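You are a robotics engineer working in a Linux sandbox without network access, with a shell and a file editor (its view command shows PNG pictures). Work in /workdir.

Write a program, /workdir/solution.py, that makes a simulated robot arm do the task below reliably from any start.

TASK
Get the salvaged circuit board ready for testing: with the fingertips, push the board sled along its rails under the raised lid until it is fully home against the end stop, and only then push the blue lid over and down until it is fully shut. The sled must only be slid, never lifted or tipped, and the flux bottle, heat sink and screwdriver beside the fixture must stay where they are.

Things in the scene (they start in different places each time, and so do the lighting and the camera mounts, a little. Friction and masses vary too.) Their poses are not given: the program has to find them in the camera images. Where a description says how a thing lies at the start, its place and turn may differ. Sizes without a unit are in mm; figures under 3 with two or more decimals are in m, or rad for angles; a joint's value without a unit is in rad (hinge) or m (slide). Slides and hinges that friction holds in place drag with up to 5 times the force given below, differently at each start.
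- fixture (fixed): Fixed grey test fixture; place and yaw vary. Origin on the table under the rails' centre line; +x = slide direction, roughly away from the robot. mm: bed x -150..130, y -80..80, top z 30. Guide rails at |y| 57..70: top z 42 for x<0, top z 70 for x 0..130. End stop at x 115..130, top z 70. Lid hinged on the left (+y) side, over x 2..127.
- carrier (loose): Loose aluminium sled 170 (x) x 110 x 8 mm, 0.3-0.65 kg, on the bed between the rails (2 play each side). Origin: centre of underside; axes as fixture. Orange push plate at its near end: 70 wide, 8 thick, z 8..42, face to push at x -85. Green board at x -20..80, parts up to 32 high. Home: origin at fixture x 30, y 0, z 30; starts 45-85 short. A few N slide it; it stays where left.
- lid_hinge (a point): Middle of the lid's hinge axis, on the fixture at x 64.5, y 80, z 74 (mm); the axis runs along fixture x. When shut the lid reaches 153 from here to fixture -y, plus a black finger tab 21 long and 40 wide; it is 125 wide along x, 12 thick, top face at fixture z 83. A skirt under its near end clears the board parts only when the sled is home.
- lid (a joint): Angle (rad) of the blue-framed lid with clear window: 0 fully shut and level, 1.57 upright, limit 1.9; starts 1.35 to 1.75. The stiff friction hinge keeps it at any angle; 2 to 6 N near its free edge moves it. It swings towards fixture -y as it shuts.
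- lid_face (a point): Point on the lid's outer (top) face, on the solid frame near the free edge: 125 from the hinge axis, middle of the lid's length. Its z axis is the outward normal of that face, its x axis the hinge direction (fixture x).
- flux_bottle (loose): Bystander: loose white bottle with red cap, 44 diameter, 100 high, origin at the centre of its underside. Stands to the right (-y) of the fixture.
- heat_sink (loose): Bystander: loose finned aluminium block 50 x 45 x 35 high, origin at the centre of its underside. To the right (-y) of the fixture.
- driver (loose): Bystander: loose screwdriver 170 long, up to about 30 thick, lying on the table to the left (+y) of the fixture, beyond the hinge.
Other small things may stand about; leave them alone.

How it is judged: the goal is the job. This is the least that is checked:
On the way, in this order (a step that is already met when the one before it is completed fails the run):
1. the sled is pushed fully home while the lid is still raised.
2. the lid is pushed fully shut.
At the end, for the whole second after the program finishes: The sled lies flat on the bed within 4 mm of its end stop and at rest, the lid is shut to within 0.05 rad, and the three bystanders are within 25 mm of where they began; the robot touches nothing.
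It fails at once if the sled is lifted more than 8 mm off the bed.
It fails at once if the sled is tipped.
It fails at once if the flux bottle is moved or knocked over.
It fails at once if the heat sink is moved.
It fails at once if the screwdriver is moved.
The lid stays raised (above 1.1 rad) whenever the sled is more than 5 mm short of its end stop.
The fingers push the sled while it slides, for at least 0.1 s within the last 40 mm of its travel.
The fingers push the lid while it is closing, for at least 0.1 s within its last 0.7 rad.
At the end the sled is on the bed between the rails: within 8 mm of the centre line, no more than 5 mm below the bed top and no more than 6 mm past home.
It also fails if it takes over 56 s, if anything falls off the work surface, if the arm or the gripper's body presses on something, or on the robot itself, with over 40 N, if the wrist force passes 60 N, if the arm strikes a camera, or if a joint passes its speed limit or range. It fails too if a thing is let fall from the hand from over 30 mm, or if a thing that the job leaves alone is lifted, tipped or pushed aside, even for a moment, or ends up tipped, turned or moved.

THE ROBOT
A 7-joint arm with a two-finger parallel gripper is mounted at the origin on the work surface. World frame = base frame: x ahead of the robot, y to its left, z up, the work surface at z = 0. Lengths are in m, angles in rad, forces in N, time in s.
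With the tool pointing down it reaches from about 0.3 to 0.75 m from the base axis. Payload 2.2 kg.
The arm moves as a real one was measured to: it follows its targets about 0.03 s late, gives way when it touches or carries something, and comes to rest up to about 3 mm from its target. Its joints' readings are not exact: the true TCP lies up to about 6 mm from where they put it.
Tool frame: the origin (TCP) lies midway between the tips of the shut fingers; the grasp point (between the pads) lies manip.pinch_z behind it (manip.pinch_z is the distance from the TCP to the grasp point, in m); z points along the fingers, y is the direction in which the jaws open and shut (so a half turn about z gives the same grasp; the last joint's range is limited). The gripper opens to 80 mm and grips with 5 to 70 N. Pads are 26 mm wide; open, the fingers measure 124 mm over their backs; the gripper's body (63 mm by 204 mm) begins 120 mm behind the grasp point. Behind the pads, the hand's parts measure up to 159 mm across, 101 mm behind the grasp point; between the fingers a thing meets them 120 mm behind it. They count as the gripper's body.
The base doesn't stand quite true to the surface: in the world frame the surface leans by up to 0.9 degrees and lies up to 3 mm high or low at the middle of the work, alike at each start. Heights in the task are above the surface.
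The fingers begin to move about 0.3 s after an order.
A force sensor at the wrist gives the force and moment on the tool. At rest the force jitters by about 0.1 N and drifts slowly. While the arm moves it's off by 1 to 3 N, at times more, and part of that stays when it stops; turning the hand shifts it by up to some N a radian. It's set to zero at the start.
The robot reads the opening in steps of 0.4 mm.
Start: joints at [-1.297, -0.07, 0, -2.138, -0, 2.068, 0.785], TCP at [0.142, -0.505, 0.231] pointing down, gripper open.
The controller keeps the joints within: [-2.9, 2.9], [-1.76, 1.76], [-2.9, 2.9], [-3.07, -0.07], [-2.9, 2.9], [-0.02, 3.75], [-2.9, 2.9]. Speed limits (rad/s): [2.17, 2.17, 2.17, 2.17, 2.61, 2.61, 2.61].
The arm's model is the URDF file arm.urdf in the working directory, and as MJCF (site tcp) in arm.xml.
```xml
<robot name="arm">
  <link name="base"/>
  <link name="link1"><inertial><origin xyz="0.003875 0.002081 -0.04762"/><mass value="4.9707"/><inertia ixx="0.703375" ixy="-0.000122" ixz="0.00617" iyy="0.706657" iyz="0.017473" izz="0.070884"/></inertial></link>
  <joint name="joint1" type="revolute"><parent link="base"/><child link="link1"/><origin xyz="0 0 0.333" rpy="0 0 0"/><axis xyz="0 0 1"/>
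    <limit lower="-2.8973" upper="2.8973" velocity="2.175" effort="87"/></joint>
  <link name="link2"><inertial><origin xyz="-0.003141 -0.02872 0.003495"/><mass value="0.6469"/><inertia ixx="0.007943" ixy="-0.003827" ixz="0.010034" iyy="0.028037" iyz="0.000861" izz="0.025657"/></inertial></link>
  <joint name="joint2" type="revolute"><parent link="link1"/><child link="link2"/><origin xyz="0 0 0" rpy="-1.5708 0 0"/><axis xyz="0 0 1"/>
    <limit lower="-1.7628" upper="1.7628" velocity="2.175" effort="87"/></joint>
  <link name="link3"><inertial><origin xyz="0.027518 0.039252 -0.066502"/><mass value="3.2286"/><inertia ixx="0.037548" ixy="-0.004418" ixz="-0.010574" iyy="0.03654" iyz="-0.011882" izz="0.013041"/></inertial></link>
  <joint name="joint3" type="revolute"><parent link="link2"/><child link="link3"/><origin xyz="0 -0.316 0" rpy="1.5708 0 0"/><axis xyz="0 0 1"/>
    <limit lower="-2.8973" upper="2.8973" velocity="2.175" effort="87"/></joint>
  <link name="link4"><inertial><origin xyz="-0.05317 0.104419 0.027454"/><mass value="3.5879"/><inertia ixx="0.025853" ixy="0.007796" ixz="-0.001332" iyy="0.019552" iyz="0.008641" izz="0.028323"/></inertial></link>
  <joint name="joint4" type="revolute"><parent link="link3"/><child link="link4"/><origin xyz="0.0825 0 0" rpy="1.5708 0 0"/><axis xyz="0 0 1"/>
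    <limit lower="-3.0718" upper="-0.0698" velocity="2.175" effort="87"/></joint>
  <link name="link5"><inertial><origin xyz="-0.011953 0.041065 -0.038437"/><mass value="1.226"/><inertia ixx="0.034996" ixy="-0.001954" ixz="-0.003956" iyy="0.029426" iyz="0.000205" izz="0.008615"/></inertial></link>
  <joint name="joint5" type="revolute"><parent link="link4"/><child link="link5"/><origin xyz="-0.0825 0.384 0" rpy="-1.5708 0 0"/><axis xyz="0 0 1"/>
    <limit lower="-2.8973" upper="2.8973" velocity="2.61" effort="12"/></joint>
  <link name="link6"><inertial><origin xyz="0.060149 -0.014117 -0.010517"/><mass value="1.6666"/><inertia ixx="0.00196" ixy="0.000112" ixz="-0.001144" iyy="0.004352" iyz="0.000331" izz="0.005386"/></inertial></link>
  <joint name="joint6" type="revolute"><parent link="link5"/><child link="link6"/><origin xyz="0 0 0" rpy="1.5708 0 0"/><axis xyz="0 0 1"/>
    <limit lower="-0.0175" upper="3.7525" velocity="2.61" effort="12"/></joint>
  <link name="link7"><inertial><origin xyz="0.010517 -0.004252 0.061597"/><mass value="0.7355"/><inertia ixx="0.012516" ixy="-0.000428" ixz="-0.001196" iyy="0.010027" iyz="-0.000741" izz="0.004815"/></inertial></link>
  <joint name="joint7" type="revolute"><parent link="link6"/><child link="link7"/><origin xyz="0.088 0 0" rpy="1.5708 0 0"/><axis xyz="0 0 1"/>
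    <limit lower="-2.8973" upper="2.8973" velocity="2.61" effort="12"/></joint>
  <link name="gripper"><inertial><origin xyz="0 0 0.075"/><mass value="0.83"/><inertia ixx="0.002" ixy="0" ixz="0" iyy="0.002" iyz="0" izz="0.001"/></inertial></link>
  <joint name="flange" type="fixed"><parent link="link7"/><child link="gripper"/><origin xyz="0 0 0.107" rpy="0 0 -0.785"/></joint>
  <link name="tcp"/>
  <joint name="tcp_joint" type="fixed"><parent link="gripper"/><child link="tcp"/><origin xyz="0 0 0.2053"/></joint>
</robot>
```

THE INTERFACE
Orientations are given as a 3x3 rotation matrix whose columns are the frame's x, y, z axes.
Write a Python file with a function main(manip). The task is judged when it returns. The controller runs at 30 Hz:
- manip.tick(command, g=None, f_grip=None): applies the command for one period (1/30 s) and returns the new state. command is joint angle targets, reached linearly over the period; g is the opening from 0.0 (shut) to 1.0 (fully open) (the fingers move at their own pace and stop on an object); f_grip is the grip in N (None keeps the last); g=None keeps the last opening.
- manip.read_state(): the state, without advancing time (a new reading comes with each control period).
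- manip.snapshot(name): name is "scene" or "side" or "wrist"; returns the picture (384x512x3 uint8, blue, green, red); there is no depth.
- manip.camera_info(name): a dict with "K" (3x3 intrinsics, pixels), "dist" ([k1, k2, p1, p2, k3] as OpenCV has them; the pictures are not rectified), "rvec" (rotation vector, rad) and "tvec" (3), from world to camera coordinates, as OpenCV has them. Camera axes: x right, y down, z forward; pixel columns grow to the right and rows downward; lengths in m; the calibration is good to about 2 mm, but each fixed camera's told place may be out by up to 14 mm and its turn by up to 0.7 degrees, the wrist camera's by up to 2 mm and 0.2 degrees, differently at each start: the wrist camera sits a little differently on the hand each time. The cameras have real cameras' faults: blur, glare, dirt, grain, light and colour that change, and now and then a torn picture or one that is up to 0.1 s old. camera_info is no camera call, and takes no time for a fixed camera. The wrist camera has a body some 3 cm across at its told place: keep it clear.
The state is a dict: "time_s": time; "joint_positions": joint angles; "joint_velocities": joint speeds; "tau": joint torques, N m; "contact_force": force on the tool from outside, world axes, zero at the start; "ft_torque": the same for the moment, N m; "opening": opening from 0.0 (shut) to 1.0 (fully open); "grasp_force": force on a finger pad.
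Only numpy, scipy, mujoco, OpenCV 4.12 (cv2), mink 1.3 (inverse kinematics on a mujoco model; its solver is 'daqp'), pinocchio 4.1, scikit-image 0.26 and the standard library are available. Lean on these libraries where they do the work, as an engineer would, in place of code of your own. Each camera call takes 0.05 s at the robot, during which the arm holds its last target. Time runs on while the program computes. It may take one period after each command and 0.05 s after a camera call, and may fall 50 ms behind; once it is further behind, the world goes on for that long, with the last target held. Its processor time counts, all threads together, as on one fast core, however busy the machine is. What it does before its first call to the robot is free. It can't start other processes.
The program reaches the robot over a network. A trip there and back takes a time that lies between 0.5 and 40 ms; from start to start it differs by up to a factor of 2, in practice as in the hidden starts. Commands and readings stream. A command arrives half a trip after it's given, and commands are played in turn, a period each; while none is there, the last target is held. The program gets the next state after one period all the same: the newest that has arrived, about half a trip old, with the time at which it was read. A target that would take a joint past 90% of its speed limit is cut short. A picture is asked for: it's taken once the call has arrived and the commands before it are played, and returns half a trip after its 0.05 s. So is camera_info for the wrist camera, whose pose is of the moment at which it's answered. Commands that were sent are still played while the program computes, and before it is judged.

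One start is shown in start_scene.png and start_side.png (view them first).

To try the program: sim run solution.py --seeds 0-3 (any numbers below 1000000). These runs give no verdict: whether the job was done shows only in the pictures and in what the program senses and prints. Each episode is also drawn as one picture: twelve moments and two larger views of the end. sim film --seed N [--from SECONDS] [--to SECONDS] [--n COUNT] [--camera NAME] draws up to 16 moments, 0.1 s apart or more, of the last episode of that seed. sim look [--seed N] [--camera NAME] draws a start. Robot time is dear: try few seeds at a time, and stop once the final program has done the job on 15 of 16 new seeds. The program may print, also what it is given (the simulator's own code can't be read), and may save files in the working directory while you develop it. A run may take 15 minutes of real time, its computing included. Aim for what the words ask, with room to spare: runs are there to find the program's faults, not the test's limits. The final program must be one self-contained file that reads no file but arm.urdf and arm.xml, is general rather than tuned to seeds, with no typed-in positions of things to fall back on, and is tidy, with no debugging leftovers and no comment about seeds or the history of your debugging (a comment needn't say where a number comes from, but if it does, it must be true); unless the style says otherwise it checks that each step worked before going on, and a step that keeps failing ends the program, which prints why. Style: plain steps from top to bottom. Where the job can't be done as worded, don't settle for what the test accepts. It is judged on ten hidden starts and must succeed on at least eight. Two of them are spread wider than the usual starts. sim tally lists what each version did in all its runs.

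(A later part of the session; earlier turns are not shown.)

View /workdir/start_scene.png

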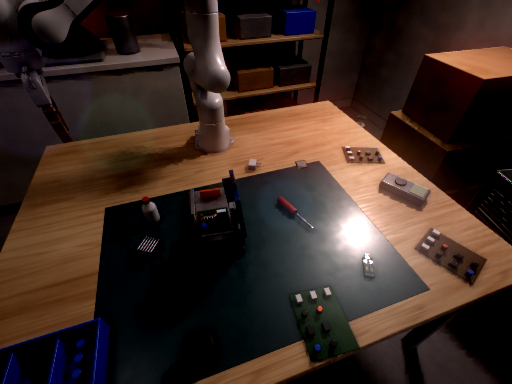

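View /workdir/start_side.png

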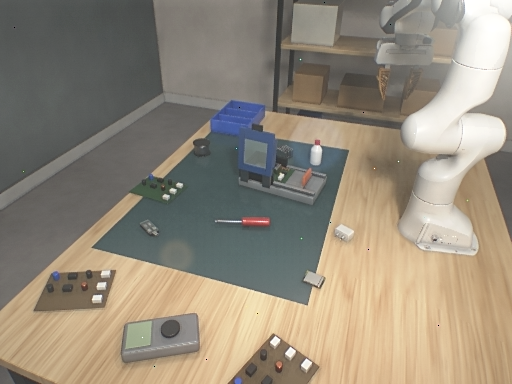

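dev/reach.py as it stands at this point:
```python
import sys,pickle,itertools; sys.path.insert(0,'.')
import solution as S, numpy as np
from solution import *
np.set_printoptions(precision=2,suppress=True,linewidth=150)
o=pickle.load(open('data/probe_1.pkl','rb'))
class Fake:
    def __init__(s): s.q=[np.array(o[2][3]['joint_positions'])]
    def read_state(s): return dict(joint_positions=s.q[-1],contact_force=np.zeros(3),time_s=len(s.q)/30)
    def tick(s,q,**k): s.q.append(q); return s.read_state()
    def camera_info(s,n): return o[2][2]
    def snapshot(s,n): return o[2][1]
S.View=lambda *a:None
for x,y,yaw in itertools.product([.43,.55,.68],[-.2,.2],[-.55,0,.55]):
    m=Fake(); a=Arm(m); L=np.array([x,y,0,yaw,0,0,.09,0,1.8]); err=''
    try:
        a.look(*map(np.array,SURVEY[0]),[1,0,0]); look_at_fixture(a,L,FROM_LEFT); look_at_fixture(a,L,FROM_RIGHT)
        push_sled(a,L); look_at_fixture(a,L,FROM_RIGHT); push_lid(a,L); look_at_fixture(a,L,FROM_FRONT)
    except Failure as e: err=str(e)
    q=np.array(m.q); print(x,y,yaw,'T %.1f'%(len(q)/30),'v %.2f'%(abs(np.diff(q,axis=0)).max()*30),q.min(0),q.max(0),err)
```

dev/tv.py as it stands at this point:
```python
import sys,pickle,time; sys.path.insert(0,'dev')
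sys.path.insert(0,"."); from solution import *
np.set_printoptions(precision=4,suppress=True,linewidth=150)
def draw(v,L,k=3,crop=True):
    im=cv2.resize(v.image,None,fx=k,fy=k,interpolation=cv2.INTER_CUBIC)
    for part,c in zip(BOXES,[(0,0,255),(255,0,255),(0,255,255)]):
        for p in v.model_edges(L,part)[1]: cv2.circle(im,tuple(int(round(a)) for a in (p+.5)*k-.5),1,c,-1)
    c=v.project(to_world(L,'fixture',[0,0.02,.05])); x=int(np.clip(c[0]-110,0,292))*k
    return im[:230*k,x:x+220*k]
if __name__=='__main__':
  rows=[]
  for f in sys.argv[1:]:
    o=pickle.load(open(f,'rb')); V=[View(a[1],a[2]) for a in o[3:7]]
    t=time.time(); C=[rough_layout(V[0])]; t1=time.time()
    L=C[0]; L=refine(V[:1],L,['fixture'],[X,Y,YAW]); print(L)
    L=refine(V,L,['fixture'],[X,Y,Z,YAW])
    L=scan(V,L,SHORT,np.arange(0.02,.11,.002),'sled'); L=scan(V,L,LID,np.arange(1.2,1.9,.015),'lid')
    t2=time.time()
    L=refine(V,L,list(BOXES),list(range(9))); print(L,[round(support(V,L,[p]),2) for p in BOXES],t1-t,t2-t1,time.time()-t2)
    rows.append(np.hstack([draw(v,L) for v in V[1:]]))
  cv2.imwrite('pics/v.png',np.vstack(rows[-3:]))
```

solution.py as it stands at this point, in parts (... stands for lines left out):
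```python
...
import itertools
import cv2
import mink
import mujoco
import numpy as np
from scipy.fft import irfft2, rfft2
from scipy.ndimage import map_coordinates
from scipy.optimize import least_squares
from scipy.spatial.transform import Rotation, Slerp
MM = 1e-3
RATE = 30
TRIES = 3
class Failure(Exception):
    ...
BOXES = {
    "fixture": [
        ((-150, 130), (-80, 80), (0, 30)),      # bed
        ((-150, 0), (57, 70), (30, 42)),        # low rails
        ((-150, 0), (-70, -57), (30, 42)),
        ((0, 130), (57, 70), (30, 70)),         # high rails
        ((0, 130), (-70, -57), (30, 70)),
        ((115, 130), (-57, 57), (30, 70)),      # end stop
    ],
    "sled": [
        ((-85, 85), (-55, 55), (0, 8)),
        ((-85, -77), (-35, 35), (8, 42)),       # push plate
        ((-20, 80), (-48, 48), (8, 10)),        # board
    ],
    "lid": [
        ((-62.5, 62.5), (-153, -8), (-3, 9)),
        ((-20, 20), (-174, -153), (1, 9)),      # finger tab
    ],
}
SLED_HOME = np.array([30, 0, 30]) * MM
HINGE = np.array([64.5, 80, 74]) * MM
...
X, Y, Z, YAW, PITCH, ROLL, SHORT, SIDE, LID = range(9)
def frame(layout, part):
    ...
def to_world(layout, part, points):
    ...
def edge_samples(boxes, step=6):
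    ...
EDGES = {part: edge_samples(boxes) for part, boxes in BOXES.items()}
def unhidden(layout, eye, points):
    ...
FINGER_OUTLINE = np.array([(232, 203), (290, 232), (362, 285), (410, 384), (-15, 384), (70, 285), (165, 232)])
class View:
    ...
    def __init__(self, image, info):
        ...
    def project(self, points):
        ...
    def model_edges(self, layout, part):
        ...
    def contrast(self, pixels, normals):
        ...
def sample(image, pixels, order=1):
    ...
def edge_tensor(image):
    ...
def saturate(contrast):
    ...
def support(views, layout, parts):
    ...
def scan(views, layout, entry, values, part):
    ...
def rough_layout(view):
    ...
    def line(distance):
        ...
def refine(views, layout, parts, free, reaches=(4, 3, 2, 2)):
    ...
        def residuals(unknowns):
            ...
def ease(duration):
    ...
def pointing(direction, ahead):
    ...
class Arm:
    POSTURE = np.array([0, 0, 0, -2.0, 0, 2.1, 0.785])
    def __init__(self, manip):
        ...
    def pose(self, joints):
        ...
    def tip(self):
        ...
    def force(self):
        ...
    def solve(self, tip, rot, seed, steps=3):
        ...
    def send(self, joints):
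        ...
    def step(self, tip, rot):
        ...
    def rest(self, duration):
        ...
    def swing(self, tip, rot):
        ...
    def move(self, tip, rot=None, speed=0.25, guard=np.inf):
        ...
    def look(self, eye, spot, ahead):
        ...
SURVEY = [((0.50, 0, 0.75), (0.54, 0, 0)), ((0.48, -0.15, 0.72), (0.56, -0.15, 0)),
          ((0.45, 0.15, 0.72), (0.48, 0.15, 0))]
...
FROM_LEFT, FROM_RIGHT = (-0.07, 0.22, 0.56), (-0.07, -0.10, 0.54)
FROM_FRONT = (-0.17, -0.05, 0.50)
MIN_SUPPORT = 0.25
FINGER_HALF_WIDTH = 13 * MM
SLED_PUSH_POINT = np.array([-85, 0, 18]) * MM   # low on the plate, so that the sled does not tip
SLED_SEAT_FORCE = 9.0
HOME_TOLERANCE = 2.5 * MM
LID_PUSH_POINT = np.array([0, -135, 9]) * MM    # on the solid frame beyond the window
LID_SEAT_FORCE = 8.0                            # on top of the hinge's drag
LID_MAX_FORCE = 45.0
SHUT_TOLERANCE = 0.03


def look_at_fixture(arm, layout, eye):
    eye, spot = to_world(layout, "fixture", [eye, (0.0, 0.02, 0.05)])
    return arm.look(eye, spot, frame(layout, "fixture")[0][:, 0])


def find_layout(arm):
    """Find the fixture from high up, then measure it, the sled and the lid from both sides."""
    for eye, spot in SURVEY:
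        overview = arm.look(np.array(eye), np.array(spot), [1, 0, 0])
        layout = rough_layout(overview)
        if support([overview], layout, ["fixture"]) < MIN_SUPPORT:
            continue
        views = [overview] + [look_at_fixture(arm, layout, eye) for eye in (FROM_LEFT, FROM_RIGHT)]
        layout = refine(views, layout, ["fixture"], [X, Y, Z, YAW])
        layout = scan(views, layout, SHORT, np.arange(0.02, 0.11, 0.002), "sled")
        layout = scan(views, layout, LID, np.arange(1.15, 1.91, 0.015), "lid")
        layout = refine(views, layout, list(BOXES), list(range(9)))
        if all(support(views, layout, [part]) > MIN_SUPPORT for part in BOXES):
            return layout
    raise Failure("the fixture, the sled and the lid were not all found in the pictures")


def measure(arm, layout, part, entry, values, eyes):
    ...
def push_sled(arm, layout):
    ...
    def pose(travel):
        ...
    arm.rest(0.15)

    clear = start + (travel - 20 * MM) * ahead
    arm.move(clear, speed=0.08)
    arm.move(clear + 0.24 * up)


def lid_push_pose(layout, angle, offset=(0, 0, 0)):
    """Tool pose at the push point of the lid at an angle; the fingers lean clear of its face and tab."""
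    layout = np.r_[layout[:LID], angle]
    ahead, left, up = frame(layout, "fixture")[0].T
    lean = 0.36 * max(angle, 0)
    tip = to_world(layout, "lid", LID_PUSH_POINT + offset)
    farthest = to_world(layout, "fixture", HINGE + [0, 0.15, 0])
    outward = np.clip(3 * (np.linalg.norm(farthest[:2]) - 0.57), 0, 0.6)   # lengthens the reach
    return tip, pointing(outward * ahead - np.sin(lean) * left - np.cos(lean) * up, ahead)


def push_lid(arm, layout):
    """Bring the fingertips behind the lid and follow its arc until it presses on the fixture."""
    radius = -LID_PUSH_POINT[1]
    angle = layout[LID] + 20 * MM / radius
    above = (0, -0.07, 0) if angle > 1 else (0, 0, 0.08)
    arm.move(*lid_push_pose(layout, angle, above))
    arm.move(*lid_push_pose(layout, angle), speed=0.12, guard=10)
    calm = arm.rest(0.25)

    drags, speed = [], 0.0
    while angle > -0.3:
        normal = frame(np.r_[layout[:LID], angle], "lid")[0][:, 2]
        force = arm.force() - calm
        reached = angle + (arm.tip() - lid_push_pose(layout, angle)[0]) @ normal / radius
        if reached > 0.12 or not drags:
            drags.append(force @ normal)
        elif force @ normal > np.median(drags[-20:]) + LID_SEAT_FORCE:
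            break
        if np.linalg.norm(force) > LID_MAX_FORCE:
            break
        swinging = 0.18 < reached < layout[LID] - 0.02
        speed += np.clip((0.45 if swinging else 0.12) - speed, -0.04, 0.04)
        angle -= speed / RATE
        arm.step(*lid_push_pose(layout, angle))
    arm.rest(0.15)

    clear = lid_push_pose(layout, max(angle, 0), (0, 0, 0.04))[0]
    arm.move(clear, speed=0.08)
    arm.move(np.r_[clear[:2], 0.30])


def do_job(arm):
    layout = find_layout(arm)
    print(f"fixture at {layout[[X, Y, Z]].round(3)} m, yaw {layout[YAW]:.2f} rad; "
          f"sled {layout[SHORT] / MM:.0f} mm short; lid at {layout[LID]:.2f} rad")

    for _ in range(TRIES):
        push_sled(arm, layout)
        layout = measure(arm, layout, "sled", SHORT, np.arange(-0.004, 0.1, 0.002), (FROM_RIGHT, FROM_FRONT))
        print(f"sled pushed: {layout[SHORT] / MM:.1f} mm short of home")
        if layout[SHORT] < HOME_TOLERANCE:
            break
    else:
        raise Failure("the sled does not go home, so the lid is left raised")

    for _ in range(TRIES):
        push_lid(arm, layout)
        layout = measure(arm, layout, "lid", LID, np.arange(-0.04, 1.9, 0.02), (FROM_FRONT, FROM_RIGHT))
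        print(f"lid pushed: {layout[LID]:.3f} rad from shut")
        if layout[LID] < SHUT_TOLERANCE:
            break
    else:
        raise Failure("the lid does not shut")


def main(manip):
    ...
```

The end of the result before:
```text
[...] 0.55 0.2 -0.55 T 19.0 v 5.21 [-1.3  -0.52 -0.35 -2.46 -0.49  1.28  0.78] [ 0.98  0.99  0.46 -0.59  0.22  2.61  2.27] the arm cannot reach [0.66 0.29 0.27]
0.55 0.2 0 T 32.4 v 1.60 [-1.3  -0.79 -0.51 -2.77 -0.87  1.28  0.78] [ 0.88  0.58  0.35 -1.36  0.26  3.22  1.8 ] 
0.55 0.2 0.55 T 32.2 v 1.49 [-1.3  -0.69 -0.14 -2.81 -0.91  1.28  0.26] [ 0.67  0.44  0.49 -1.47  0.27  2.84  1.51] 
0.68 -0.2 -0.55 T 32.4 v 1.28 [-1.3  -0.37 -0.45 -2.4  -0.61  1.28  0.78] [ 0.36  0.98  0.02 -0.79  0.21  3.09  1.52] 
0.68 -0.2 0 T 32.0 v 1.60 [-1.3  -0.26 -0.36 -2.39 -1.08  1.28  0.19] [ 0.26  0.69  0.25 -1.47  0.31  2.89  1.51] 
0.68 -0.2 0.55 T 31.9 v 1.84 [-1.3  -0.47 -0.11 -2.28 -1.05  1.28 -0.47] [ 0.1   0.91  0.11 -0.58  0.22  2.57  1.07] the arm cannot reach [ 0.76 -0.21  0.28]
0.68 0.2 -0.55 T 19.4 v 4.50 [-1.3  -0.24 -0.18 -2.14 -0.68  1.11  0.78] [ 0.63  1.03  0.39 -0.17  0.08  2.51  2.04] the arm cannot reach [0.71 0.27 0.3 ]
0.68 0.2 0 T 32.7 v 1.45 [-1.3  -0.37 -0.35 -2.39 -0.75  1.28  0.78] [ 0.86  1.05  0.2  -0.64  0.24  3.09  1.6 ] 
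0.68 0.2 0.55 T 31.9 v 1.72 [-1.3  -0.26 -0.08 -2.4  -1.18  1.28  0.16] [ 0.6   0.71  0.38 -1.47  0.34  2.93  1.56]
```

```bash
cd /workdir; python - <<'E'
v=open('solution.py').read()
a=v.index("def lid_push_pose"); b=v.index("def push_lid")
v=v[:a]+'''def lid_push_pose(layout, angle, offset=(0, 0, 0)):
    """Tool pose at the push point of the lid at an angle.

    The fingers lean clear of the lid's face and tab. On a far fixture they also point outward and
    push nearer the robot, to keep the elbow bent."""
    ahead, left, up = frame(layout, "fixture")[0].T
    lean = 0.19 * np.clip(angle, 0, layout[LID]) ** 2
    farthest = to_world(layout, "fixture", HINGE + [0, 0.15, 0])
    outward = np.clip(3 * (np.linalg.norm(farthest[:2]) - 0.57), 0, 0.6)
    tip = to_world(np.r_[layout[:LID], angle], "lid", LID_PUSH_POINT + offset - [0.04 * outward, 0, 0])
    return tip, pointing(outward * ahead - np.sin(lean) * left - np.cos(lean) * up, ahead)


'''+v[b:]
v=v.replace("arm.move(np.r_[clear[:2], 0.30])","arm.move(clear + [-0.08, 0, 0.15])")
open('solution.py','w').write(v)
E
python dev/reach.py
cat > dev/hook.py <<'E'


import pickle as _pk, os as _os
_main = main
def main(manip):
    LOG=dict(t=[],views=[],marks=[])
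    _send=Arm.send
    def send(self,j):
        _send(self,j); s=self.state
        LOG['t'].append((s['time_s'],j.copy(),np.array(s['joint_positions']),np.array(s['contact_force']),s['opening'],s['grasp_force']))
    Arm.send=send
    _vi=View.__init__
    def vi(self,im,info):
        LOG['views'].append((im,info)); _vi(self,im,info)
    View.__init__=vi
    G=globals()
    def wrap(n):
        f=G[n]
        def g(*a,**k):
            i=len(LOG['t']); v=len(LOG['views']); r=f(*a,**k); LOG['marks'].append((n,i,len(LOG['t']),a[1].copy() if len(a)>1 else None,r,v,len(LOG['views']))); return r
        G[n]=g
    for n in ['find_layout','push_sled','push_lid','measure']: wrap(n)
    try: _main(manip)
    finally:
        n='data/run_%02d.pkl'%len([f for f in _os.listdir('data') if f.startswith('run')]); print(n)
        _pk.dump(LOG,open(n,'wb'))
E
cat solution.py dev/hook.py > dev/dbg.py; sim run dev/dbg.py --seeds 0; python -c "import matplotlib"
```

```text
0.43 -0.2 -0.55 T 32.2 v 1.21 [-1.3  -1.28 -0.28 -2.97 -0.56  1.28  0.72] [ 0.21  0.29  0.26 -1.47  0.1   2.85  1.58] 
0.43 -0.2 0 T 32.5 v 1.24 [-1.3  -1.   -0.5  -2.94 -0.68  1.28  0.14] [ 0.08  0.29  0.17 -1.47  0.16  2.82  1.34] 
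0.43 -0.2 0.55 T 33.1 v 1.30 [-1.3  -1.34 -0.79 -2.82 -0.72  1.28 -0.8 ] [ 0.04  0.29  0.24 -1.47  0.3   2.68  0.9 ] 
0.43 0.2 -0.55 T 33.3 v 1.82 [-1.3  -0.9  -0.19 -2.76 -0.98  1.12  0.78] [ 0.88  0.78  0.71 -0.93  0.32  2.78  2.58] 
0.43 0.2 0 T 32.3 v 1.59 [-1.3  -1.24  0.   -2.94 -0.64  1.28  0.78] [ 0.82  0.42  0.55 -1.47  0.28  2.93  1.82] 
0.43 0.2 0.55 T 32.4 v 1.35 [-1.3  -1.17 -0.11 -2.97 -0.64  1.28  0.34] [ 0.7   0.28  0.55 -1.47  0.21  2.85  1.5 ] 
0.55 -0.2 -0.55 T 31.6 v 1.19 [-1.3  -0.8  -0.3  -2.81 -0.78  1.28  0.78] [ 0.31  0.39  0.08 -1.47  0.12  3.16  1.7 ] 
0.55 -0.2 0 T 32.2 v 1.29 [-1.3  -0.66 -0.45 -2.77 -0.75  1.28  0.14] [ 0.18  0.48  0.17 -1.47  0.2   2.81  1.32] 
0.55 -0.2 0.55 T 32.9 v 1.47 [-1.3  -0.9  -0.54 -2.57 -0.85  1.28 -0.7 ] [ 0.01  0.57  0.19 -1.47  0.32  2.61  0.97] 
0.55 0.2 -0.55 T 19.0 v 5.84 [-1.3  -0.52 -0.37 -2.46 -0.5   1.28  0.78] [ 0.98  1.06  0.46 -0.49  0.22  2.61  2.27] the arm cannot reach [0.66 0.31 0.27]
0.55 0.2 0 T 31.9 v 4.02 [-1.3  -0.79 -0.63 -2.77 -0.87  1.28  0.78] [ 0.9   0.47  0.36 -1.44  0.26  3.25  1.83] 
0.55 0.2 0.55 T 31.9 v 1.47 [-1.3  -0.69 -0.14 -2.81 -0.84  1.28  0.26] [ 0.6   0.42  0.49 -1.47  0.27  2.84  1.48] 
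0.68 -0.2 -0.55 T 32.0 v 1.09 [-1.3  -0.37 -0.39 -2.4  -0.64  1.28  0.78] [ 0.37  0.78  0.02 -0.9   0.21  3.14  1.57] 
0.68 -0.2 0 T 31.6 v 1.62 [-1.3  -0.26 -0.36 -2.39 -1.03  1.28  0.08] [ 0.21  0.65  0.28 -1.47  0.39  2.93  1.49] 
0.68 -0.2 0.55 T 33.3 v 1.82 [-1.3  -0.47 -0.21 -2.28 -0.89  1.28 -0.55] [ 0.08  0.89  0.11 -0.76  0.43  2.56  0.92] 
0.68 0.2 -0.55 T 19.4 v 4.59 [-1.3  -0.24 -0.19 -2.14 -0.68  1.11  0.78] [ 0.65  1.03  0.39 -0.17  0.08  2.51  2.04] the arm cannot reach [0.71 0.28 0.3 ]
0.68 0.2 0 T 32.3 v 1.29 [-1.3  -0.37 -0.29 -2.39 -0.76  1.28  0.78] [ 0.85  0.8   0.2  -0.81  0.24  3.13  1.65] 
0.68 0.2 0.55 T 31.5 v 1.75 [-1.3  -0.26 -0.08 -2.4  -1.13  1.28  0.16] [ 0.53  0.66  0.38 -1.47  0.34  2.96  1.55] 
seed 0: ran (30.57 s, 1.71 s of it while the program computed)
  peaks (forces smoothed over 0.04 s; joint_speed as a share of its limit): {'wrist_N': 16.81, 'joint_speed': 0.52}
  printed:
    fixture at [ 0.609 -0.099  0.007] m, yaw -0.29 rad; sled 52 mm short; lid at 1.57 rad
    sled pushed: -0.4 mm short of home
    lid pushed: 0.013 rad from shut
    done: the sled is home and the lid is shut
    data/run_00.pkl
seed 0 drawn, picture: /workdir/pics/film_6_0.png
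1 run
Traceback (most recent call last):
  File "<string>", line 1, in <module>
    import matplotlib
ModuleNotFoundError: No module named 'matplotlib'
```

View /workdir/pics/film_6_0.png

```bash
cd /workdir; cat > dev/an.py <<'E'
import sys,pickle; sys.path.insert(0,'.'); sys.path.insert(0,'dev')
from solution import *
from tv import draw
np.set_printoptions(precision=1,suppress=True,linewidth=170)
M=mujoco.MjModel.from_xml_path('arm.xml'); D=mujoco.MjData(M)
def fk(q):
    D.qpos[:]=q; mujoco.mj_kinematics(M,D); return D.site_xpos[0].copy()
G=pickle.load(open(sys.argv[1],'rb')); k=int(sys.argv[2])
ims=[]
for n,a,b,L,r,v0,v1 in G['marks']:
    if n in('find_layout','measure'):
        for v in G['views'][v0:v1]:
            v=View(*v); ims.append(draw(v,r)); print(n,[float(round(support([v],r,[p]),2)) for p in BOXES])
    elif k:
        R,o=frame(L,'fixture'); print(n)
        for t,qc,q,f,op,gf in G['t'][a:b:k]:
            p=(fk(q)-o)@R; c=(fk(qc)-o)@R
            if p[2]>.25 or (n=='push_sled' and p[2]>.07): continue
            ex=''
            if n=='push_lid':
                d=p-HINGE; rr=np.hypot(d[1],d[2]); th=np.arctan2(d[2],-d[1])%(2*np.pi)-np.arcsin(.009/rr); nn=np.array([0,np.sin(th),np.cos(th)]); ra=np.array([0,-np.cos(th),np.sin(th)])
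                ex='th %.3f r %.0f fn %.1f fr %.1f'%(th,rr*1e3,f@R@nn,f@R@ra)
            print('%.2f'%t,p*1e3,(c-p)*1e3,f@R,ex,'%.3f'%op)
while len(ims)%3: ims.append(ims[0]*0)
cv2.imwrite('pics/v.png',np.vstack([np.hstack(ims[i:i+3]) for i in range(0,len(ims),3)]))
E
python dev/an.py data/run_00.pkl 3
```

View /workdir/pics/v.png

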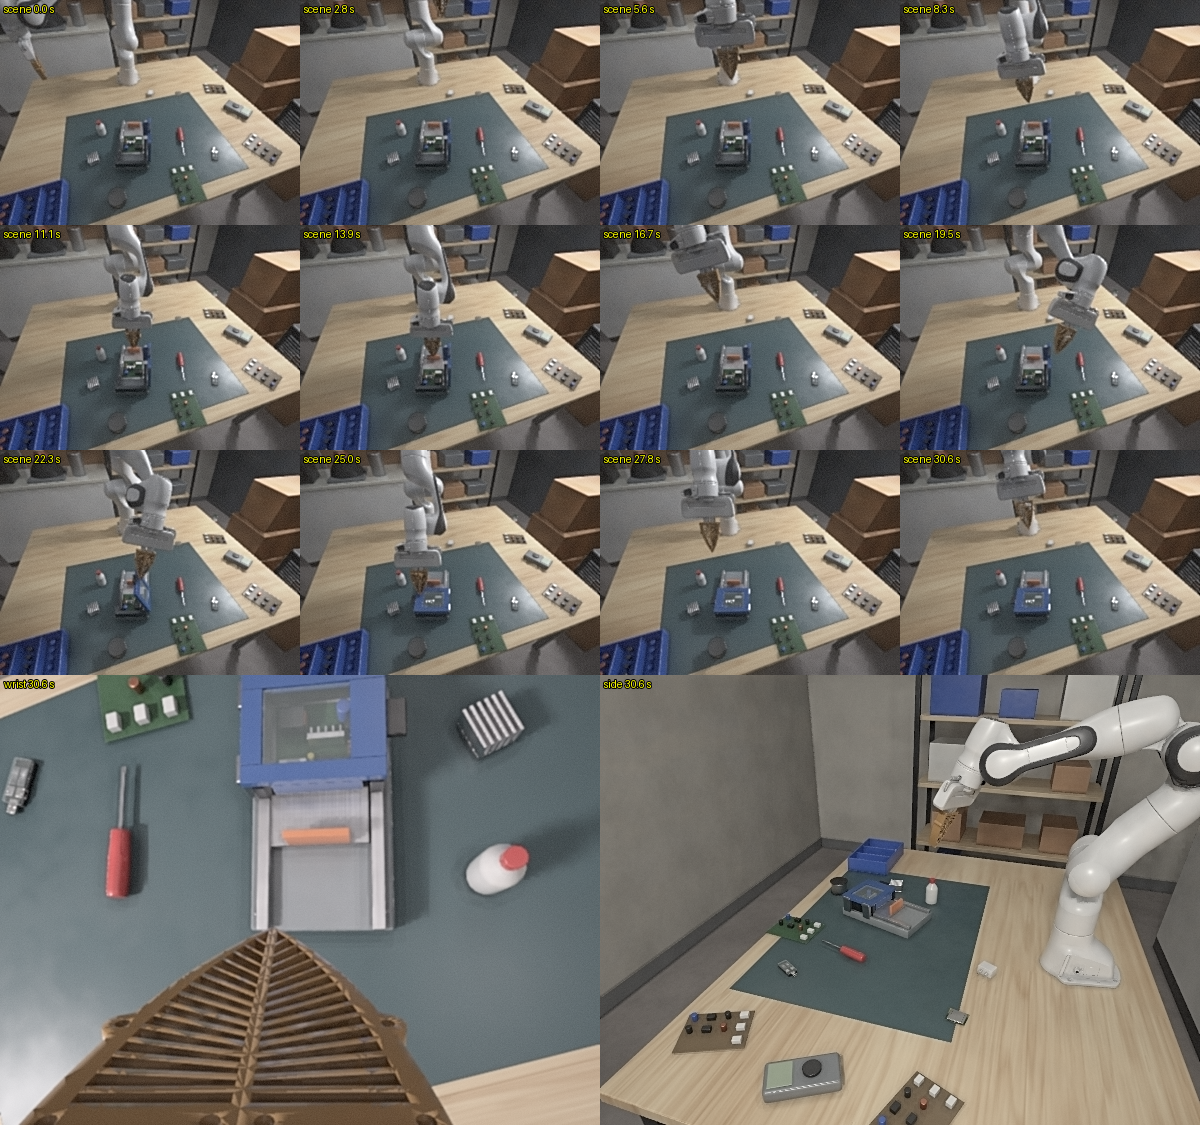

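```text
find_layout [0.61, 0.66, 0.26]
find_layout [0.48, 0.49, 0.33]
find_layout [0.6, 0.63, 0.32]
push_sled
9.54 [-136.4   -1.    66.2] [ 1.1  0.  -4.3] [-1.2 -0.9 -0.8]  0.005
9.64 [-136.3   -1.    58.6] [ 1.   0.1 -3.2] [-0.6 -1.3 -0.2]  0.005
9.74 [-136.1   -1.    52.6] [ 0.8  0.  -2. ] [-1.3 -0.8 -0.6]  0.005
9.84 [-135.9   -0.9   48.8] [ 0.6 -0.  -0.7] [-1.2 -0.7 -0.2]  0.005
9.94 [-135.8   -0.9   47.7] [ 0.4 -0.1  0.4] [-1.3 -0.9 -0.3]  0.005
10.04 [-135.7   -0.9   47.7] [ 0.4 -0.1  0.3] [-1.5 -1.1  0.2]  0.005
10.14 [-135.7   -0.9   47.7] [ 0.4 -0.1  0.3] [-1.4 -0.9  0.1]  0.005
10.24 [-135.6   -0.9   47.7] [ 1.8 -0.   0.3] [-1.5 -0.9  0.1]  0.005
10.34 [-134.5   -1.    48.4] [ 2.2  0.1 -0.3] [-1.5 -1.  -0.2]  0.005
10.44 [-132.6   -1.    48.7] [ 1.8  0.1 -0.7] [-1.5 -0.5 -0.1]  0.005
10.54 [-131.    -1.    48.2] [ 1.7  0.1 -0.2] [-1.3 -0.8 -0.2]  0.005
10.64 [-129.3   -1.    48.1] [ 1.5  0.1 -0.1] [-1.  -1.2 -0.3]  0.005
10.74 [-127.7   -1.    48.3] [ 1.4  0.1 -0.3] [-1.2 -0.9 -0. ]  0.005
10.84 [-126.3   -1.1   48.3] [ 1.5  0.1 -0.3] [-1.4 -0.8 -0.2]  0.005
10.94 [-124.7   -1.2   48.3] [ 1.4  0.2 -0.2] [-1.3 -0.8 -0.5]  0.005
11.04 [-123.2   -1.3   48.2] [ 1.4  0.3 -0.2] [-1.2 -0.9 -0.3]  0.005
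11.14 [-121.7   -1.4   48.2] [ 1.4  0.4 -0.2] [-1.8 -1.1 -0.2]  0.005
11.24 [-120.2   -1.3   48.3] [ 1.4  0.4 -0.2] [-1.5 -0.9 -0.6]  0.005
11.34 [-118.7   -1.3   48.2] [ 1.4  0.4 -0.2] [-1.7 -0.8 -0.5]  0.005
11.44 [-116.7   -1.3   48.3] [ 3.4  0.4 -0.3] [-2.8 -1.  -0.3]  0.005
11.54 [-113.7   -1.4   48.1] [ 4.4  0.4 -0.1] [-2.5 -0.9 -0.1]  0.005
11.64 [-108.9   -1.3   48.1] [ 3.6  0.4 -0.1] [-2.4 -1.1  0.6]  0.005
11.74 [-104.8   -1.4   48. ] [ 3.5  0.4 -0. ] [-2.2 -1.4  0.4]  0.005
11.84 [-101.    -1.3   48.1] [ 3.7  0.4 -0.1] [-2.5 -1.2  0. ]  0.005
11.94 [-97.1  -1.3  48.1] [ 3.8  0.4 -0.1] [-2.2 -0.6  0.1]  0.005
12.04 [-93.   -1.3  48.1] [ 3.7  0.4 -0.1] [-2.7 -0.9  0.1]  0.005
12.14 [-89.   -1.3  48.1] [ 3.7  0.4 -0.1] [-2.3 -0.9  0.1]  0.005
12.24 [-85.   -1.3  48.1] [ 3.7  0.4 -0.1] [-2.7 -0.6  0.4]  0.005
12.34 [-81.   -1.3  48.1] [ 3.7  0.4 -0.1] [-2.7 -0.6  0.6]  0.005
12.44 [-77.   -1.3  48.1] [ 2.9  0.3 -0.1] [-2.8 -0.5  0.4]  0.005
12.54 [-74.2  -1.2  48.1] [ 1.5  0.3 -0. ] [-2.  -0.6  0.4]  0.005
12.64 [-73.3  -1.2  48. ] [ 2.1  0.2 -0. ] [-2.7 -0.7  0.5]  0.005
12.74 [-72.3  -1.2  48.1] [ 2.6  0.2 -0.1] [-2.6 -0.7  0.3]  0.005
12.84 [-70.6  -1.2  48. ] [ 2.4  0.2 -0. ] [-2.6 -0.8  0.4]  0.005
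12.94 [-68.9  -1.1  48.1] [ 2.2  0.2 -0. ] [-2.4 -1.   0.3]  0.005
13.04 [-67.5  -1.1  48.1] [ 2.3  0.2 -0.1] [-2.3 -0.9  0.5]  0.005
13.14 [-66.   -1.1  48.1] [ 2.4  0.1 -0.1] [-2.4 -1.   0.4]  0.005
13.24 [-64.5  -1.1  48.1] [ 2.3  0.1 -0.1] [-2.6 -0.9  0.2]  0.005
13.34 [-64.1  -1.   47.9] [3.4 0.1 0.1] [-4.9 -0.9  1.6]  0.005
13.44 [-63.8  -0.9  47.9] [ 4.6 -0.   0.1] [-6.9 -0.1  2.2]  0.005
13.54 [-63.5  -0.8  47.9] [ 5.9 -0.2  0.1] [-8.8 -0.3  3.7]  0.005
13.64 [-63.4  -0.7  48. ] [ 7.2 -0.2  0. ] [-10.4  -0.8   4.5]  0.005
13.74 [-63.3  -0.7  48. ] [ 7.6 -0.3 -0. ] [-11.6  -0.9   5.5]  0.005
13.84 [-63.3  -0.7  48. ] [ 7.4 -0.3 -0. ] [-11.5  -0.9   5.3]  0.005
13.94 [-63.4  -0.7  48. ] [ 4.9 -0.3  0. ] [-11.1  -0.8   5.6]  0.005
14.04 [-63.8  -0.7  47.6] [ 0.8 -0.2  0.5] [-5.8 -0.3  2.5]  0.005
14.14 [-65.   -0.8  47.3] [-3.3 -0.2  0.7] [-0.8 -0.5 -0.4]  0.005
14.24 [-69.8  -1.   46.9] [-3.1  0.1  1.2] [-1.4 -1.  -0.5]  0.005
14.34 [-74.7  -0.9  47.3] [-0.8 -0.   0.7] [-1.7 -0.9 -0.3]  0.005
14.44 [-76.2  -0.9  48. ] [ 0.6 -0.1  1.9] [-1.6 -0.9 -0.7]  0.005
14.54 [-75.1  -0.6  50.6] [-0.6 -0.3  8.8] [-1.3 -1.  -2. ]  0.005
14.64 [-74.2  -0.3  61.8] [-1.4 -0.7 13.6] [-1.1 -1.1 -2.5]  0.005
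measure [0.62, 0.6, 0.33]
push_lid
18.83 [ 42.6 115.7 247.9] [ 1.2 -0.8 -5.2] [-1.5 -0.5 -0.8] th 1.723 r 177 fn -0.3 fr -0.9 0.005
18.93 [ 43.1 113.7 236.1] [ 0.7 -0.6 -4.9] [-1.  -0.9 -1.3] th 1.722 r 166 fn -0.7 fr -1.5 0.005
19.03 [ 43.  112.1 225.2] [ 0.8 -0.5 -4.5] [-1.2 -1.3 -0.8] th 1.722 r 155 fn -1.1 fr -1.0 0.005
19.13 [ 42.8 110.7 215.4] [ 1.  -0.4 -3. ] [-1.3 -1.7 -1.3] th 1.723 r 145 fn -1.5 fr -1.5 0.005
19.23 [ 43.  109.6 208. ] [ 0.8 -0.1 -0.8] [-1.6 -1.2 -1.2] th 1.723 r 137 fn -1.0 fr -1.4 0.005
19.33 [ 43.2 109.1 204.6] [0.5 0.2 1.5] [-1.5 -1.7 -2. ] th 1.723 r 134 fn -1.3 fr -2.2 0.005
19.43 [ 43.3 109.3 204.8] [ 0.4 -0.   1.3] [-1.3 -1.3 -0.9] th 1.724 r 134 fn -1.1 fr -1.1 0.005
19.53 [ 43.3 109.6 205. ] [ 0.5 -0.3  1.1] [-1.2 -1.1 -1. ] th 1.726 r 134 fn -1.0 fr -1.1 0.005
19.63 [ 43.3 109.5 205. ] [ 0.4 -0.7  1.2] [-1.1 -0.9 -0.9] th 1.725 r 134 fn -0.7 fr -1.0 0.005
19.73 [ 43.5 108.8 205.2] [ 0.2 -1.6  1.4] [-1.2 -0.9 -0.7] th 1.720 r 134 fn -0.8 fr -0.8 0.005
19.83 [ 43.9 107.3 205.9] [-0.1 -1.7  1. ] [-1.1 -1.2 -1.1] th 1.708 r 135 fn -1.1 fr -1.2 0.005
19.93 [ 43.6 105.6 206.3] [ 0.1 -1.5  0.8] [-1.2 -1.1 -0.9] th 1.695 r 135 fn -1.0 fr -1.0 0.005
20.03 [ 43.6 103.9 206.6] [ 0.2 -1.5  0.8] [-1.2 -1.1 -0.9] th 1.682 r 135 fn -1.0 fr -1.0 0.005
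20.13 [ 43.7 102.2 206.8] [ 0.  -1.4  0.9] [-1.  -1.1 -0.9] th 1.669 r 135 fn -1.0 fr -1.0 0.005
20.23 [ 43.8 100.6 207.1] [-0.  -1.4  0.9] [-1.2 -1.4 -1.1] th 1.657 r 135 fn -1.3 fr -1.2 0.005
20.33 [ 43.7  99.  207.3] [ 0.  -1.4  0.9] [-1.  -1.2 -0.9] th 1.645 r 135 fn -1.1 fr -1.0 0.005
20.43 [ 43.8  97.3 207.5] [ 0.  -1.3  0.8] [-0.8 -1.2 -1. ] th 1.633 r 135 fn -1.2 fr -1.0 0.005
20.53 [ 43.8  95.7 207.7] [-0.  -1.3  0.8] [-0.8 -1.2 -0.9] th 1.620 r 135 fn -1.2 fr -1.0 0.005
20.63 [ 43.9  94.9 207.8] [-0.1 -2.1  0.9] [-1.1  0.2 -1.2] th 1.615 r 135 fn 0.2 fr -1.2 0.005
20.73 [ 43.8  94.7 207.9] [-0.1 -3.5  1. ] [-1.   1.7 -1.4] th 1.613 r 135 fn 1.8 fr -1.3 0.005
20.83 [ 43.8  94.5 207.8] [-0.1 -4.9  1.2] [-1.2  3.  -0.8] th 1.612 r 135 fn 3.0 fr -0.7 0.005
20.93 [ 43.9  94.3 207.9] [-0.2 -6.4  1.2] [-1.7  4.5 -1.8] th 1.610 r 135 fn 4.6 fr -1.6 0.005
21.03 [ 44.   94.1 208. ] [-0.2 -7.8  1.2] [-2.   6.  -1.6] th 1.608 r 135 fn 6.1 fr -1.4 0.005
21.13 [ 44.   92.2 208.2] [-0.2 -7.5  1.1] [-2.1  5.8 -1.3] th 1.594 r 135 fn 5.8 fr -1.2 0.005
21.23 [ 44.   90.1 208.3] [-0.2 -7.   1. ] [-1.8  5.4 -1.2] th 1.579 r 135 fn 5.4 fr -1.2 0.005
21.33 [ 44.   88.7 208.4] [-0.2 -7.3  0.9] [-2.   5.8 -1.1] th 1.569 r 135 fn 5.8 fr -1.1 0.005
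21.43 [ 44.   87.2 208.5] [-0.2 -7.4  0.9] [-2.2  5.9 -1.3] th 1.557 r 135 fn 5.9 fr -1.3 0.005
21.53 [ 44.   85.4 208.5] [-0.2 -7.8  0.8] [-2.5  5.9 -1.1] th 1.544 r 135 fn 5.8 fr -1.2 0.005
21.63 [ 44.   83.3 208.6] [-0.3 -9.4  0.6] [-2.2  6.3 -1.3] th 1.528 r 135 fn 6.2 fr -1.5 0.005
21.73 [ 44.   78.9 208.6] [ -0.3 -10.4   0.3] [-2.5  6.7 -0.7] th 1.496 r 135 fn 6.6 fr -1.2 0.005
21.83 [ 44.   72.4 208.3] [ -0.3 -10.   -0.1] [-2.4  6.2 -0.4] th 1.447 r 135 fn 6.1 fr -1.1 0.005
21.93 [ 44.   65.7 207.6] [-0.3 -9.3 -0.4] [-2.8  5.8  0.6] th 1.397 r 134 fn 5.8 fr -0.5 0.005
22.03 [ 44.1  60.  206.9] [-0.3 -9.6 -0.8] [-3.3  6.1  0.7] th 1.354 r 134 fn 6.1 fr -0.6 0.005
22.13 [ 44.1  54.4 205.9] [-0.3 -9.9 -1.3] [-3.   5.9  0.6] th 1.312 r 134 fn 5.8 fr -1.0 0.005
22.23 [ 44.2  48.4 204.5] [-0.4 -9.7 -1.6] [-3.5  5.6  1.6] th 1.266 r 134 fn 5.8 fr -0.2 0.005
22.33 [ 44.2  42.3 202.8] [-0.4 -9.4 -1.9] [-2.7  6.1  1.6] th 1.219 r 134 fn 6.3 fr -0.6 0.005
22.43 [ 44.2  36.5 200.9] [-0.5 -9.2 -2.3] [-3.1  6.   1.9] th 1.173 r 134 fn 6.2 fr -0.6 0.005
22.53 [ 44.3  30.7 198.7] [-0.5 -9.  -2.6] [-3.2  5.5  2.1] th 1.127 r 134 fn 5.8 fr -0.4 0.005
22.63 [ 44.3  25.  196.2] [-0.6 -8.7 -2.8] [-3.4  4.8  2.3] th 1.081 r 134 fn 5.3 fr -0.2 0.005
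22.73 [ 44.4  19.4 193.5] [-0.6 -8.4 -3.1] [-3.3  5.   3. ] th 1.034 r 134 fn 5.9 fr 0.0 0.005
22.83 [ 44.4  14.  190.5] [-0.6 -8.2 -3.3] [-3.   5.3  2.6] th 0.988 r 134 fn 5.9 fr -0.7 0.005
22.93 [ 44.3   8.8 187.4] [-0.6 -8.  -3.7] [-2.9  5.5  2.3] th 0.943 r 134 fn 5.9 fr -1.4 0.005
23.03 [ 44.2   4.2 184.5] [-0.4 -8.2 -4.4] [-1.6  5.3  1.9] th 0.902 r 134 fn 5.3 fr -1.7 0.005
23.13 [ 44.2  -0.5 181. ] [-0.5 -8.2 -4.8] [-1.2  5.6  2.4] th 0.858 r 134 fn 5.8 fr -1.9 0.005
23.23 [ 44.3  -5.5 176.9] [-0.5 -7.7 -4.9] [-1.7  5.2  2.7] th 0.810 r 134 fn 5.7 fr -1.6 0.005
23.33 [ 44.3 -10.1 172.8] [-0.5 -7.4 -5. ] [-1.4  4.9  2.8] th 0.764 r 134 fn 5.5 fr -1.6 0.005
23.43 [ 44.3 -14.4 168.6] [-0.5 -7.3 -5.3] [-1.5  4.8  3.4] th 0.719 r 134 fn 5.7 fr -1.3 0.005
23.53 [ 44.3 -18.6 164.2] [-0.6 -7.  -5.5] [-1.4  4.9  2.8] th 0.673 r 134 fn 5.2 fr -2.1 0.005
23.63 [ 44.3 -22.6 159.5] [-0.6 -6.7 -5.7] [-1.3  4.3  3.3] th 0.627 r 133 fn 5.2 fr -1.6 0.005
23.73 [ 44.4 -26.3 154.6] [-0.6 -6.5 -5.8] [-1.4  3.9  3.6] th 0.581 r 133 fn 5.1 fr -1.3 0.005
23.83 [ 44.4 -29.8 149.6] [-0.6 -6.3 -6. ] [-0.9  4.1  3.6] th 0.536 r 133 fn 5.2 fr -1.6 0.005
23.93 [ 44.4 -33.1 144.5] [-0.6 -6.  -6.2] [-1.1  3.9  3.7] th 0.490 r 133 fn 5.1 fr -1.7 0.005
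24.03 [ 44.4 -36.2 139.1] [-0.6 -5.6 -6.2] [-1.5  3.9  3.6] th 0.443 r 133 fn 4.9 fr -2.0 0.005
24.13 [ 44.4 -39.  133.6] [-0.7 -5.3 -6.3] [-1.4  3.8  4. ] th 0.397 r 133 fn 5.2 fr -2.0 0.005
24.23 [ 44.4 -41.6 128.1] [-0.7 -5.1 -6.4] [-1.   3.8  4.1] th 0.351 r 133 fn 5.2 fr -2.2 0.005
24.33 [ 44.5 -43.8 122.5] [-0.7 -4.8 -6.5] [-1.4  3.   4.7] th 0.306 r 133 fn 5.4 fr -1.5 0.005
24.43 [ 44.5 -45.8 116.8] [-0.7 -4.6 -6.6] [-1.6  2.8  4.8] th 0.260 r 133 fn 5.4 fr -1.5 0.005
24.53 [ 44.5 -47.6 111. ] [-0.8 -4.2 -6.7] [-1.6  2.7  5. ] th 0.214 r 133 fn 5.4 fr -1.6 0.005
24.63 [ 44.5 -49.1 105.1] [-0.8 -4.  -6.8] [-1.8  2.9  4.7] th 0.168 r 133 fn 5.1 fr -2.1 0.005
24.73 [ 44.6 -50.4  99.3] [-0.8 -3.5 -5.9] [-2.3  2.1  4.8] th 0.124 r 133 fn 5.0 fr -1.5 0.005
24.83 [ 44.7 -51.3  94.6] [-0.9 -3.1 -4.6] [-1.7  2.3  4.3] th 0.088 r 133 fn 4.5 fr -1.9 0.005
24.93 [ 44.7 -51.6  92. ] [-1.  -2.9 -3.9] [-2.1  2.3  4.5] th 0.068 r 133 fn 4.7 fr -2.0 0.005
25.03 [ 44.7 -51.7  91. ] [-1.  -3.  -4.5] [-1.8  2.1  4.7] th 0.061 r 133 fn 4.9 fr -1.8 0.005
25.13 [ 44.7 -51.8  89.9] [-0.9 -3.  -5. ] [-1.7  2.1  4.9] th 0.052 r 133 fn 5.0 fr -1.8 0.005
25.23 [ 44.7 -52.   88. ] [-0.9 -3.  -4.8] [-1.8  1.7  5.2] th 0.038 r 133 fn 5.3 fr -1.5 0.005
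25.33 [ 44.9 -51.9  87.5] [-1.2 -3.2 -5.8] [-4.6  2.   9.2] th 0.034 r 133 fn 9.2 fr -1.7 0.005
25.43 [ 44.9 -51.9  87.3] [-1.1 -3.3 -7.2] [-4.6  2.2 10.5] th 0.032 r 133 fn 10.6 fr -1.9 0.005
25.53 [ 45.  -51.9  86.9] [-1.3 -3.3 -8.4] [-6.9  2.1 14.1] th 0.029 r 133 fn 14.2 fr -1.6 0.005
25.63 [ 45.  -51.9  86.7] [-1.3 -3.3 -8.3] [-7.2  2.1 14.9] th 0.028 r 133 fn 15.0 fr -1.6 0.005
25.73 [ 45.  -51.9  86.8] [-1.2 -3.3 -7.6] [-7.2  2.1 15.1] th 0.028 r 132 fn 15.1 fr -1.6 0.005
25.83 [ 45.2 -51.9  87.1] [-1.4 -3.3 -4.4] [-6.3  1.7 12.2] th 0.031 r 133 fn 12.2 fr -1.3 0.005
25.93 [ 45.  -52.   88.3] [-1.3 -3.2  0.2] [-2.5  1.6  4.8] th 0.040 r 133 fn 4.8 fr -1.4 0.005
26.03 [ 44.4 -53.9  90.7] [-0.6 -1.2  4.9] [-0.9 -0.8 -1.1] th 0.058 r 135 fn -1.1 fr 0.7 0.005
26.13 [ 44.3 -56.1  97.2] [-0.6  1.   6.1] [-0.7 -1.5 -1.7] th 0.104 r 138 fn -1.8 fr 1.4 0.005
26.23 [ 44.5 -55.  106.9] [-0.7 -0.1  3.8] [-1.1 -0.8 -0.5] th 0.174 r 139 fn -0.6 fr 0.7 0.005
26.33 [ 43.9 -54.3 114.3] [-0.2 -0.8  2.7] [-0.9 -0.8 -0.3] th 0.228 r 140 fn -0.5 fr 0.7 0.005
26.43 [ 43.8 -54.9 119.3] [-0.  -0.1  2.1] [-1.  -1.4 -0.4] th 0.261 r 142 fn -0.8 fr 1.2 0.005
26.53 [ 43.8 -55.1 122.4] [-0.   0.1  0.7] [-1.1 -0.7 -0.4] th 0.281 r 143 fn -0.6 fr 0.5 0.005
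26.63 [ 43.6 -54.9 123.4] [-1.9 -0.8  3.8] [-1.1 -0.6 -1.5] th 0.289 r 144 fn -1.6 fr 0.2 0.005
26.73 [ 42.5 -55.7 128.3] [-6.6 -1.6 10.4] [-0.1 -1.  -2.7] th 0.319 r 146 fn -2.9 fr 0.1 0.005
26.83 [ 36.5 -57.8 143.3] [-9.  -2.  12.3] [-1.4 -1.1 -2.4] th 0.408 r 154 fn -2.7 fr 0.0 0.005
26.93 [ 26.1 -60.1 165.1] [-8.9 -2.8 11. ] [-0.8 -0.1 -1. ] th 0.522 r 167 fn -0.9 fr -0.4 0.005
27.03 [ 14.5 -63.8 187.7] [-8.4 -2.4 10.7] [-1.  -1.2 -0.4] th 0.620 r 183 fn -1.1 fr 0.8 0.005
27.13 [  3.1 -67.9 210. ] [-8.2 -1.6 10.7] [-0.8 -0.9 -0.6] th 0.699 r 201 fn -1.0 fr 0.3 0.005
27.23 [ -8.  -70.7 232. ] [-7.3 -1.8  9.2] [-0.9 -0.6 -1. ] th 0.768 r 218 fn -1.1 fr -0.2 0.005
measure [0.59, 0.49, 0.35]
```

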